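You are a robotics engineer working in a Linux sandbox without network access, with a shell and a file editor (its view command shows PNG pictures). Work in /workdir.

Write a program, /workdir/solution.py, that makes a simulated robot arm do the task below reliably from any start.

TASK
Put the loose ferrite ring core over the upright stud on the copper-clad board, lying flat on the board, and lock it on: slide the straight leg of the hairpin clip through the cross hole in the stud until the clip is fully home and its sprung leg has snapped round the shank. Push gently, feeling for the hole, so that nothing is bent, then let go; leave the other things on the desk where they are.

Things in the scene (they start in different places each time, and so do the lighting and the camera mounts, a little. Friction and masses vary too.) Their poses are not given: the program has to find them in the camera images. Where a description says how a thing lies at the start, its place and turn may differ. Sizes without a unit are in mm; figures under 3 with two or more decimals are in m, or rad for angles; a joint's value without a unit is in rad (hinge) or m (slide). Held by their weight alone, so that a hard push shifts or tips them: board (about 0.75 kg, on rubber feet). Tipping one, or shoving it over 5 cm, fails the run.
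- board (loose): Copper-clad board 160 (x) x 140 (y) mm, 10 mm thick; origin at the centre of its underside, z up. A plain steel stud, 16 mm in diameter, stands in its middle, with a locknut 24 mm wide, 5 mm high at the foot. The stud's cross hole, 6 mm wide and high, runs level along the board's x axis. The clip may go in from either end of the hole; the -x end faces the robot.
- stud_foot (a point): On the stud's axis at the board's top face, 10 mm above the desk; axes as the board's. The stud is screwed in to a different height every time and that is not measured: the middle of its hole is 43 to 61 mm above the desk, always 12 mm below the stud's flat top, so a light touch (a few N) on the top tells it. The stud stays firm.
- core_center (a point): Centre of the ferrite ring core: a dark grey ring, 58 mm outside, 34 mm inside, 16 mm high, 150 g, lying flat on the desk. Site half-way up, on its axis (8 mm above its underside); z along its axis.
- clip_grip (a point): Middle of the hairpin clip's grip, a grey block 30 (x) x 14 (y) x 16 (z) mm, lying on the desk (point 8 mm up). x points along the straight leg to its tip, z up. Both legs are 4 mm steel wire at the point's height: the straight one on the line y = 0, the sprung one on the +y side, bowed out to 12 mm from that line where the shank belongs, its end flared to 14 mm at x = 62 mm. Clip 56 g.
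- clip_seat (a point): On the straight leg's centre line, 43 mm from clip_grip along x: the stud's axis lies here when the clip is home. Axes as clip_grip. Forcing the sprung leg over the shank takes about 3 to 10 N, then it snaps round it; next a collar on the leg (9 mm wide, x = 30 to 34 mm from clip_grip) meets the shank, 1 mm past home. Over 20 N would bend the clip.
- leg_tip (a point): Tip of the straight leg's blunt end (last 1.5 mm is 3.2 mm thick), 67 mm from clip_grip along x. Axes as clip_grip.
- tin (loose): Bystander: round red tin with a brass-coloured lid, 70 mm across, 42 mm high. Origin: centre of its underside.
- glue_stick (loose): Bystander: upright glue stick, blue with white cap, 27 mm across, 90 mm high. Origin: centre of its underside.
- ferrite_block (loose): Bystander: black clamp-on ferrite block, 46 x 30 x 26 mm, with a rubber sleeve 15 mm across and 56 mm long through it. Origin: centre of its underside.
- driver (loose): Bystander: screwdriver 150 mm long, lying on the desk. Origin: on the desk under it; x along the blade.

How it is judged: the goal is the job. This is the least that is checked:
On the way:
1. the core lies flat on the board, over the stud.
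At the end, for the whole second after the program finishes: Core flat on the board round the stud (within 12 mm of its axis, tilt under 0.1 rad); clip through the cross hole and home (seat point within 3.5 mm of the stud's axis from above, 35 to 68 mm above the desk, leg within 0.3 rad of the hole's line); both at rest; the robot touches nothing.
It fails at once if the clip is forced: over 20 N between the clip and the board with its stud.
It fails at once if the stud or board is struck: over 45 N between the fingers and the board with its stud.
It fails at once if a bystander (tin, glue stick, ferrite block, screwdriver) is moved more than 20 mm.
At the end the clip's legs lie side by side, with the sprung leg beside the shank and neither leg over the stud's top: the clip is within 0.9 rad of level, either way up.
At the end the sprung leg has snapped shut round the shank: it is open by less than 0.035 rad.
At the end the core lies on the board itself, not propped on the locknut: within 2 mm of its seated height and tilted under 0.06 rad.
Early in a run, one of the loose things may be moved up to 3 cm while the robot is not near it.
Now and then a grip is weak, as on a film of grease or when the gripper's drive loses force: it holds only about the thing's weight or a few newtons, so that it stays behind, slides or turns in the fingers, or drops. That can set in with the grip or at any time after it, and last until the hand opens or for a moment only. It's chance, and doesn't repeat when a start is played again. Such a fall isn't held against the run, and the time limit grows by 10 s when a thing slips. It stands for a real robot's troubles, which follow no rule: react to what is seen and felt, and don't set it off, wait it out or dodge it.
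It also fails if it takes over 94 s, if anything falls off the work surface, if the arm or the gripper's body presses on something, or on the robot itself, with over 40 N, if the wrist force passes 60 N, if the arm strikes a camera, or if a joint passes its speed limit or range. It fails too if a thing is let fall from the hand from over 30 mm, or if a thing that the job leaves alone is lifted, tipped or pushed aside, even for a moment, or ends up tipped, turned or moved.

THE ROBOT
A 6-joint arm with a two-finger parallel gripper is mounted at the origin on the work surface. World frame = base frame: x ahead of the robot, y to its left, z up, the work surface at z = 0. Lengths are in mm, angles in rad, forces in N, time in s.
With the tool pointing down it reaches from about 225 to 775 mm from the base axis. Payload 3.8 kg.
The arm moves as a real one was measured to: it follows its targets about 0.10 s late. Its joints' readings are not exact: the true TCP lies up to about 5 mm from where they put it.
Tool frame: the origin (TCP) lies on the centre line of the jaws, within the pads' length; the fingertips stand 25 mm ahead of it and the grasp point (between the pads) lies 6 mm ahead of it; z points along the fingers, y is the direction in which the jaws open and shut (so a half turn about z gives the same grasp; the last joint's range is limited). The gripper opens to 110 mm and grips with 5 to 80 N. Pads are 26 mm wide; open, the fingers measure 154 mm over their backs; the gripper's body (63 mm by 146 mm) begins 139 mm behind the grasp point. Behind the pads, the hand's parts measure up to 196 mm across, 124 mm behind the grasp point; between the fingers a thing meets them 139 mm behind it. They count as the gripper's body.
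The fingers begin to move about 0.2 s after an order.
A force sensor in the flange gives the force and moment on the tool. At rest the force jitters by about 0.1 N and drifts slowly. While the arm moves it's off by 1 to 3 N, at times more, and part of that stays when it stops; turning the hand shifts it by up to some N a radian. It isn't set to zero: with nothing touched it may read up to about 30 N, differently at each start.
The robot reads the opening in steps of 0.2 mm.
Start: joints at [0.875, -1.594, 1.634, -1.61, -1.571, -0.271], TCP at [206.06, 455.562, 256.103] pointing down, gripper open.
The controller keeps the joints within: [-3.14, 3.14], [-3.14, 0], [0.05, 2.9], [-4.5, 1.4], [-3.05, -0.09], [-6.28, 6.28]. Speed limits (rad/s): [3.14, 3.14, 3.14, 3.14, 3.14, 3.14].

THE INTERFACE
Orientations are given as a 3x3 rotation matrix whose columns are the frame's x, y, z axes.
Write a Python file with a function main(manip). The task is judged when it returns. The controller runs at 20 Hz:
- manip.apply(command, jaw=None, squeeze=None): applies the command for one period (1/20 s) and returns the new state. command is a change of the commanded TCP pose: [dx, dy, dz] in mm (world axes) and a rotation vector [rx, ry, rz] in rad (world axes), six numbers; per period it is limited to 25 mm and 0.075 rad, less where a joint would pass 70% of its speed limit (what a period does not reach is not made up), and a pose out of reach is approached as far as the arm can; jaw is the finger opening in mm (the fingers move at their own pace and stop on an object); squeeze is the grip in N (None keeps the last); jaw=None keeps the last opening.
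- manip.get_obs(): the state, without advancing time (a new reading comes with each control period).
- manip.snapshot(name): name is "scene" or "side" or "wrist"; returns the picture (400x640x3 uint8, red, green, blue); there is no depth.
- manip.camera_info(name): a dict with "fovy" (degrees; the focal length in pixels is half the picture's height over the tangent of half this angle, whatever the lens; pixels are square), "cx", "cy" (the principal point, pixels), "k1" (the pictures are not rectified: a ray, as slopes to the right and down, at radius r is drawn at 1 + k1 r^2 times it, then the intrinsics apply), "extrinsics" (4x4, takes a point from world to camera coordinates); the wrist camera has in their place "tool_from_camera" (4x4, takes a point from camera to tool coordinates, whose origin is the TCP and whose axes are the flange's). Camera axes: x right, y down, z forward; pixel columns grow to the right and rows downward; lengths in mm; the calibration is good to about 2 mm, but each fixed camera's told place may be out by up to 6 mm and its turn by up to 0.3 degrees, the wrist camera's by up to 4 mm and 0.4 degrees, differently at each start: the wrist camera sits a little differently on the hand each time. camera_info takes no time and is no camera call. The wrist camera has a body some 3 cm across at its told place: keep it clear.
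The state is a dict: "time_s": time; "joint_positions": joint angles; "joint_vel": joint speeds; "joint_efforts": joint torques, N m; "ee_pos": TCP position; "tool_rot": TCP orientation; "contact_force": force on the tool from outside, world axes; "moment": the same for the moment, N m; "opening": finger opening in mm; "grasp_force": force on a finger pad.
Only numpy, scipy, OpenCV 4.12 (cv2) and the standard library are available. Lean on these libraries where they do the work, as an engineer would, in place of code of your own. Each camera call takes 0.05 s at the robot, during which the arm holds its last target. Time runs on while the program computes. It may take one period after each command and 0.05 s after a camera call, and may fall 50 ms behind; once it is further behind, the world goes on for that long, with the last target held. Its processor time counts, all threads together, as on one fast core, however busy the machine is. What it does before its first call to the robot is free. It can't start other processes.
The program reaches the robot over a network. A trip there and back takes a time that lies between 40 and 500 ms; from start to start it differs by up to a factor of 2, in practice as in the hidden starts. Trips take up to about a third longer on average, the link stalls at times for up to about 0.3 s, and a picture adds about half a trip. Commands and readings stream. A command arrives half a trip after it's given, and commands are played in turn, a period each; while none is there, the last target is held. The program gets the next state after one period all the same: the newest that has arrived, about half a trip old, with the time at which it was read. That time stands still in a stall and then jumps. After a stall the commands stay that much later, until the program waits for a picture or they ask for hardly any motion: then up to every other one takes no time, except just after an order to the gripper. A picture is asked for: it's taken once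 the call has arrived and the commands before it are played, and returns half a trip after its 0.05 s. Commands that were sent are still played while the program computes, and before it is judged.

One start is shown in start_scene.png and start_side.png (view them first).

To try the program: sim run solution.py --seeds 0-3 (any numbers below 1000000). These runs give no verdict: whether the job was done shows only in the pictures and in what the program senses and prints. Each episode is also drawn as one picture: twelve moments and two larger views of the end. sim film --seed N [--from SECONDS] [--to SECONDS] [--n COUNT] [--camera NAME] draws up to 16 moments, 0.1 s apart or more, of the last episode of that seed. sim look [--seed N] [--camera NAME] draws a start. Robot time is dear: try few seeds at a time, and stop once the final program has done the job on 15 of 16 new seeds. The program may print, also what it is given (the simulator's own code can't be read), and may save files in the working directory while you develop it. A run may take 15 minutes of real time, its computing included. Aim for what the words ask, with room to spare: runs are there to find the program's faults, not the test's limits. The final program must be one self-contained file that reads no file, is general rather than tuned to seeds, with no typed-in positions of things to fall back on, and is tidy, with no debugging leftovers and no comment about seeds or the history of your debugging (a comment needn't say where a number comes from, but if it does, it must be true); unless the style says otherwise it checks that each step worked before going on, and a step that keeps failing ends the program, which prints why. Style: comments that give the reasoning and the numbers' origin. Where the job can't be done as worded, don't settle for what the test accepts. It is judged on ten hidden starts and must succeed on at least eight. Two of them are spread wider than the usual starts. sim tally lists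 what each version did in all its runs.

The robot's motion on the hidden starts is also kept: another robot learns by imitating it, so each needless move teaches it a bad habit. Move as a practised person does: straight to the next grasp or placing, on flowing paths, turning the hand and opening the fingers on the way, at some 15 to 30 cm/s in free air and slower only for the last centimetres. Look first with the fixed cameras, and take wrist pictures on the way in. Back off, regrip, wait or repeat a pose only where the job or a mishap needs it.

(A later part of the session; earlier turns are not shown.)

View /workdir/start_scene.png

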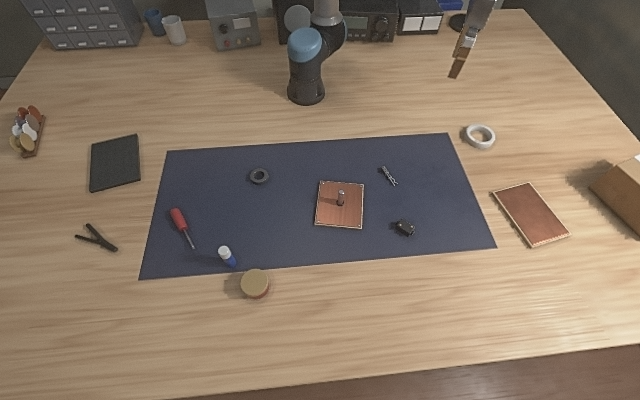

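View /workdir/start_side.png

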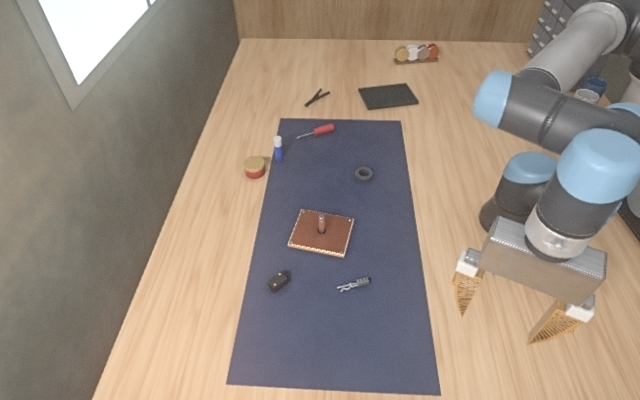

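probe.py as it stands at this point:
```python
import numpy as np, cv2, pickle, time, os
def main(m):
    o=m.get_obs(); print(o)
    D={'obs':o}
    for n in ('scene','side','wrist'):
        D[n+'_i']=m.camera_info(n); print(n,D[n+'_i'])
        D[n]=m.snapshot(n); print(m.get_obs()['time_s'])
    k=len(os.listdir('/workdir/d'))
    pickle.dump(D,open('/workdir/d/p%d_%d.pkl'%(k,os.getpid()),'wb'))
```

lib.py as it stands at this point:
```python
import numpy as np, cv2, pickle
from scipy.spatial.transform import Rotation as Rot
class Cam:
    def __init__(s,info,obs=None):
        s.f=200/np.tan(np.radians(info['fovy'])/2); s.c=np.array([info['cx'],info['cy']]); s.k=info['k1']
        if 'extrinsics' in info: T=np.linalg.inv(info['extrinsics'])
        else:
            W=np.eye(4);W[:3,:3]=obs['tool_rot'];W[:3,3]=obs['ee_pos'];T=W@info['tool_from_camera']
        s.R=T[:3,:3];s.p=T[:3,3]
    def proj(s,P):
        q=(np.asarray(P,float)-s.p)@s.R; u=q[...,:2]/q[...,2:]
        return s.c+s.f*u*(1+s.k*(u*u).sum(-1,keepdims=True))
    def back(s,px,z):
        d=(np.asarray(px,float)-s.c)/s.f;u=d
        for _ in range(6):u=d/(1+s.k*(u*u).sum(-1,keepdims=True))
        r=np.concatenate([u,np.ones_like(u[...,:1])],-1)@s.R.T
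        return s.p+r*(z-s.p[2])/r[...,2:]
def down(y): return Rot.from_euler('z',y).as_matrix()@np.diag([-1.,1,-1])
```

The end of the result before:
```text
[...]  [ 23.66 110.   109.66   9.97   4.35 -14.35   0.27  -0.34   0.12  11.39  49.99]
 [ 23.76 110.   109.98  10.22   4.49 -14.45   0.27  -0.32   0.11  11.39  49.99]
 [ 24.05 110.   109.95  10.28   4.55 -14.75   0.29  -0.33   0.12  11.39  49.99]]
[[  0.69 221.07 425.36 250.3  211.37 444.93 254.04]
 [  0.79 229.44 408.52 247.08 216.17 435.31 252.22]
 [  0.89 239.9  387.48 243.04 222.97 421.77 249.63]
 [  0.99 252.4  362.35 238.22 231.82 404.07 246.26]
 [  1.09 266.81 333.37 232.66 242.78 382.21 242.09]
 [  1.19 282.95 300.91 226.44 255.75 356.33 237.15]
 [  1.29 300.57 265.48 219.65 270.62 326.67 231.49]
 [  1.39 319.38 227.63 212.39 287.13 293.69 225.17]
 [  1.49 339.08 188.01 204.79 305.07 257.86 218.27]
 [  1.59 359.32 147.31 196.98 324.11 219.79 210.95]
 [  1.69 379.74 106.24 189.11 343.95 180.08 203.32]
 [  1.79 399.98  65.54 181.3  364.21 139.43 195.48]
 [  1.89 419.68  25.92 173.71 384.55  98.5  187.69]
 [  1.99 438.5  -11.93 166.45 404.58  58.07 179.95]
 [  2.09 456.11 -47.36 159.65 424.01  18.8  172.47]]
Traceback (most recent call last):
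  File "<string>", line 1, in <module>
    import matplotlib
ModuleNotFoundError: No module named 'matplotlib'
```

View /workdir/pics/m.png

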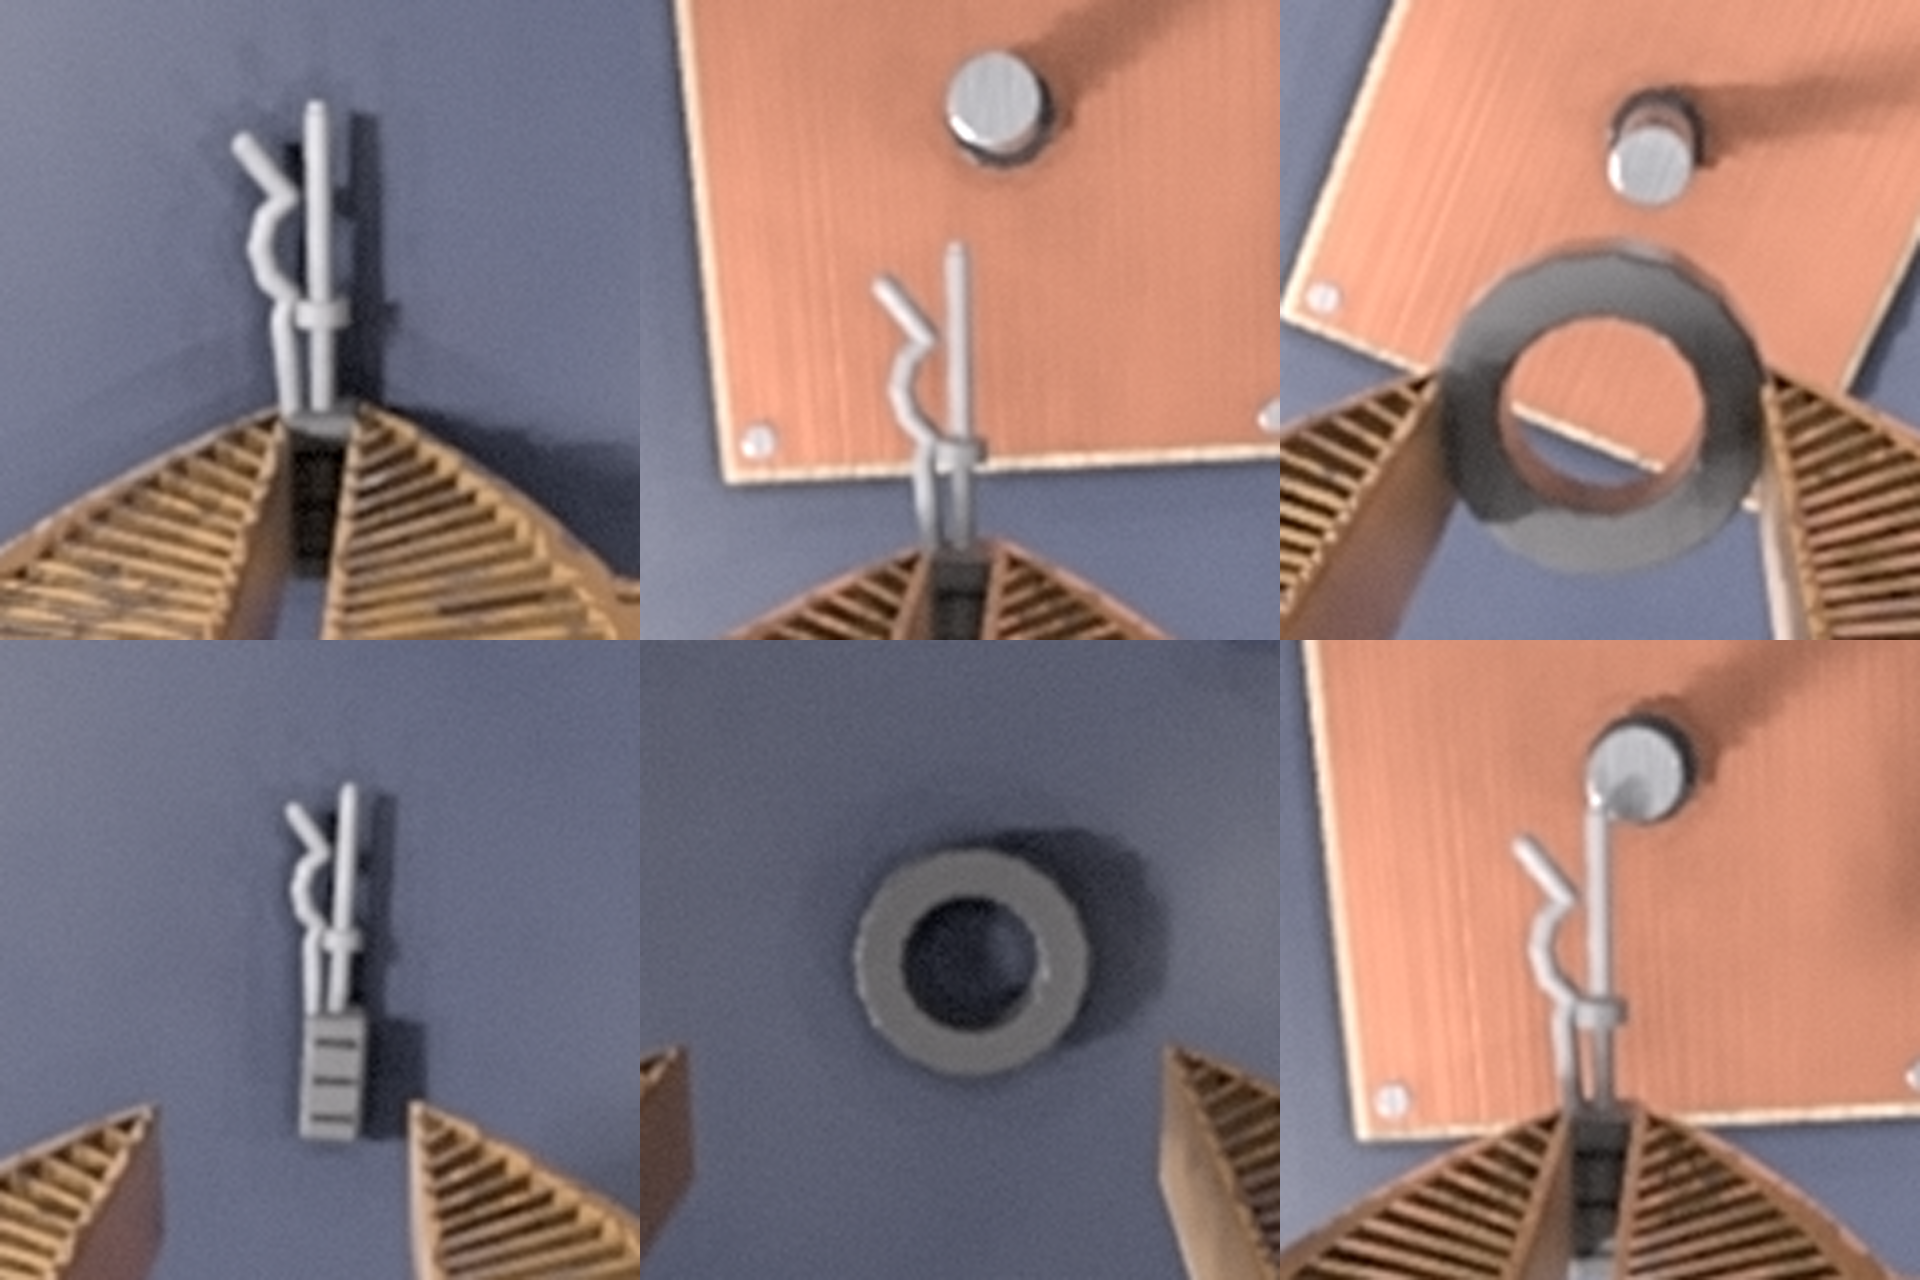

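```bash
cd /workdir; cat > probe.py <<'E'
import pickle, os
def main(m):
    D={'obs':m.get_obs()}
    for n in ('scene','side','wrist'):
        D[n+'_i']=m.camera_info(n); D[n]=m.snapshot(n)
    print(m.get_obs()['time_s'])
    pickle.dump(D,open('/workdir/d/p%02d_%d.pkl'%(len(os.listdir('/workdir/d')),os.getpid()),'wb'))
E
sim run probe.py --seeds 2-21 | grep -v -e peaks -e printed | tr '\n' ' '; ls d
python3 -c "
from lib import *
L,P,i=pickle.load(open('d/ex.pkl','rb'))
def rect(k,c,y,z,w,h,s):
    cam=Cam(i,P[k][1]);u,v=np.meshgrid(np.arange(-w*s,w*s)/s,-np.arange(-h*s,h*s)/s)
    Q=np.stack([c[0]+u*np.cos(y)-v*np.sin(y),c[1]+u*np.sin(y)+v*np.cos(y),0*u+z],-1)
    im=cv2.remap(P[k][0],cam.proj(Q).astype('f4'),None,cv2.INTER_CUBIC)
    for a in range(0,2*w*s,10*s): im[:,a]=im[:,a]//2
    for a in range(0,2*h*s,10*s): im[a]=im[a]//2
    return im
a=rect('clip_held',[512+30*np.cos(.5),298+30*np.sin(.5)],.5,10,50,20,14)
b=rect('clip',[512+30*np.cos(.5),298+30*np.sin(.5)],.5,10,50,20,14)
c=cv2.resize(P['ring'][0][195:275,196:396],None,fx=7,fy=7,interpolation=cv2.INTER_CUBIC)
cv2.imwrite('pics/m.png',np.vstack([a,b,c])[...,::-1])
print(cv2.phaseCorrelate(*[P[k][0][:200,:,0].astype('f4') for k in ('ring_mov','ring')]))
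"
```

View /workdir/pics/m.png

```text
seed 2: ran (2.06 s)     0.6917 seed 3: ran (1.78 s)     0.45 seed 4: ran (1.79 s)     0.4583 seed 5: ran (1.92 s)     0.575 seed 6: ran (1.97 s)     0.6167 seed 7: ran (1.97 s)     0.6083 seed 8: ran (1.84 s)     0.5 seed 9: ran (1.97 s)     0.6083 seed 10: ran (1.81 s)     0.475 seed 11: ran (1.78 s)     0.45 seed 12: ran (1.88 s)     0.5417 seed 13: ran (2.0 s)     0.6417 seed 14: ran (1.8 s)     0.4667 seed 15: ran (1.91 s)     0.5583 seed 16: ran (2.03 s)     0.6667 seed 17: ran (2.04 s)     0.675 seed 18: ran (1.83 s)     0.4917 seed 19: ran (1.87 s)     0.525 seed 20: ran (1.96 s)     0.6083 seed 21: ran (1.98 s)     0.625 20 run ex.pkl
p03_3093.pkl
p04_3091.pkl
p05_3094.pkl
p06_3095.pkl
p07_3653.pkl
p08_3650.pkl
p09_3648.pkl
p0_868.pkl
p10_3657.pkl
p11_4204.pkl
p12_4210.pkl
p13_4207.pkl
p14_4213.pkl
p15_4692.pkl
p16_4768.pkl
p17_4763.pkl
p18_4766.pkl
p19_5096.pkl
p1_869.pkl
p20_5319.pkl
p21_5322.pkl
p22_5325.pkl
((-0.4009785854911456, 0.31769789699029616), 1.0173164135217667)
```

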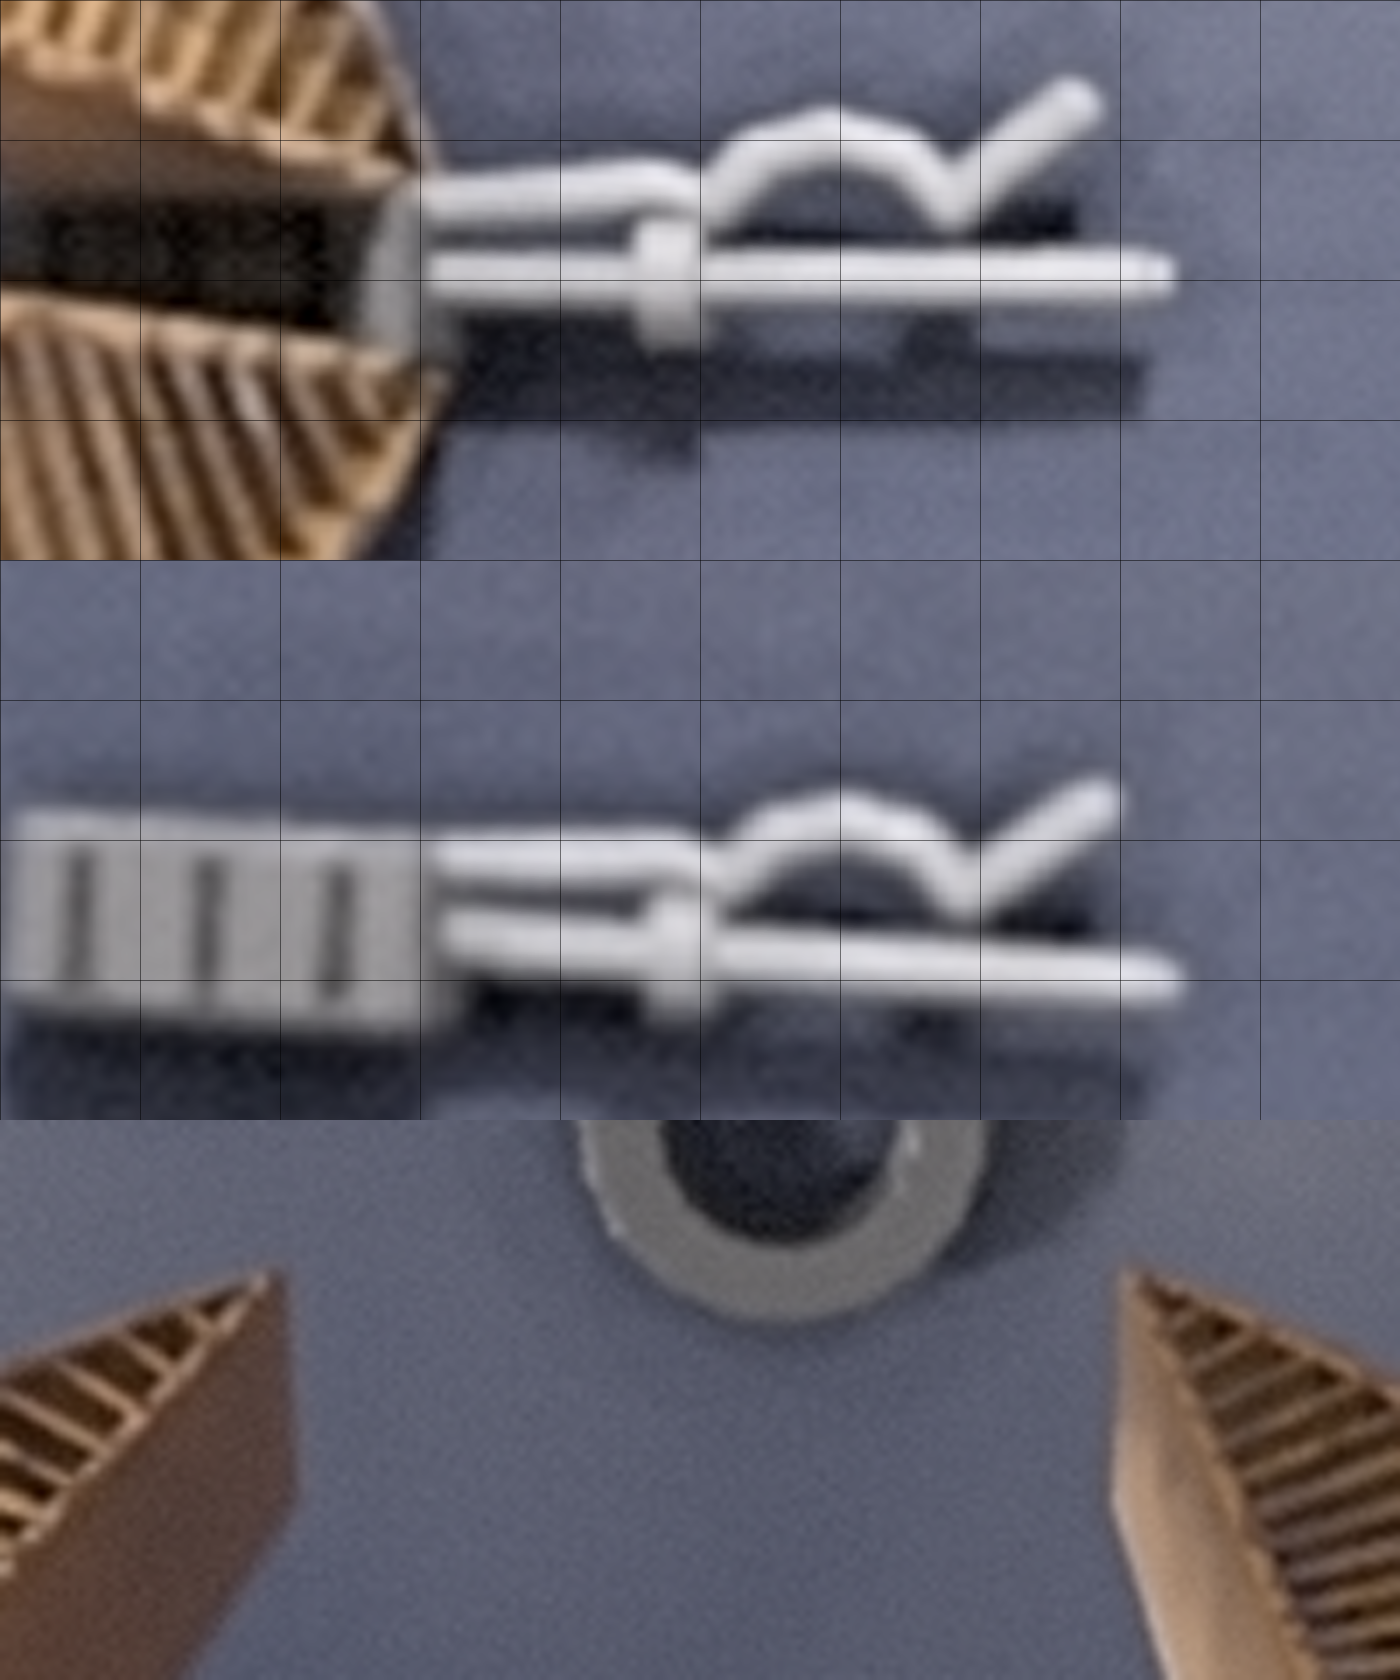

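```bash
cd /workdir; mv d/p0_868.pkl d/p00.pkl; mv d/p1_869.pkl d/p01.pkl; python3 -c "
from lib import *
import glob
Ds=[pickle.load(open(f,'rb')) for f in sorted(glob.glob('d/p*'))]
I=[cv2.resize(D['wrist'][195:285,175:415],None,fx=2.5,fy=2.5,interpolation=cv2.INTER_CUBIC) for D in Ds[:21]]
cv2.imwrite('pics/m.png',np.vstack([np.hstack(I[i:i+3]) for i in range(0,21,3)])[...,::-1])
x,y=np.meshgrid(np.arange(220,800,2.5),np.arange(-520,520,2.5),indexing='ij')
Q=np.stack([x,y,0*x+10],-1)
I=[cv2.remap(D[n],Cam(D[n+'_i']).proj(Q).astype('f4'),None,cv2.INTER_CUBIC) for D in Ds[8:] for n in ('scene','side')]
cv2.imwrite('pics/m2.png',np.vstack([np.hstack(I[i:i+4]) for i in range(0,28,4)])[...,::-1])
"
```

View /workdir/pics/m.png

View /workdir/pics/m2.png

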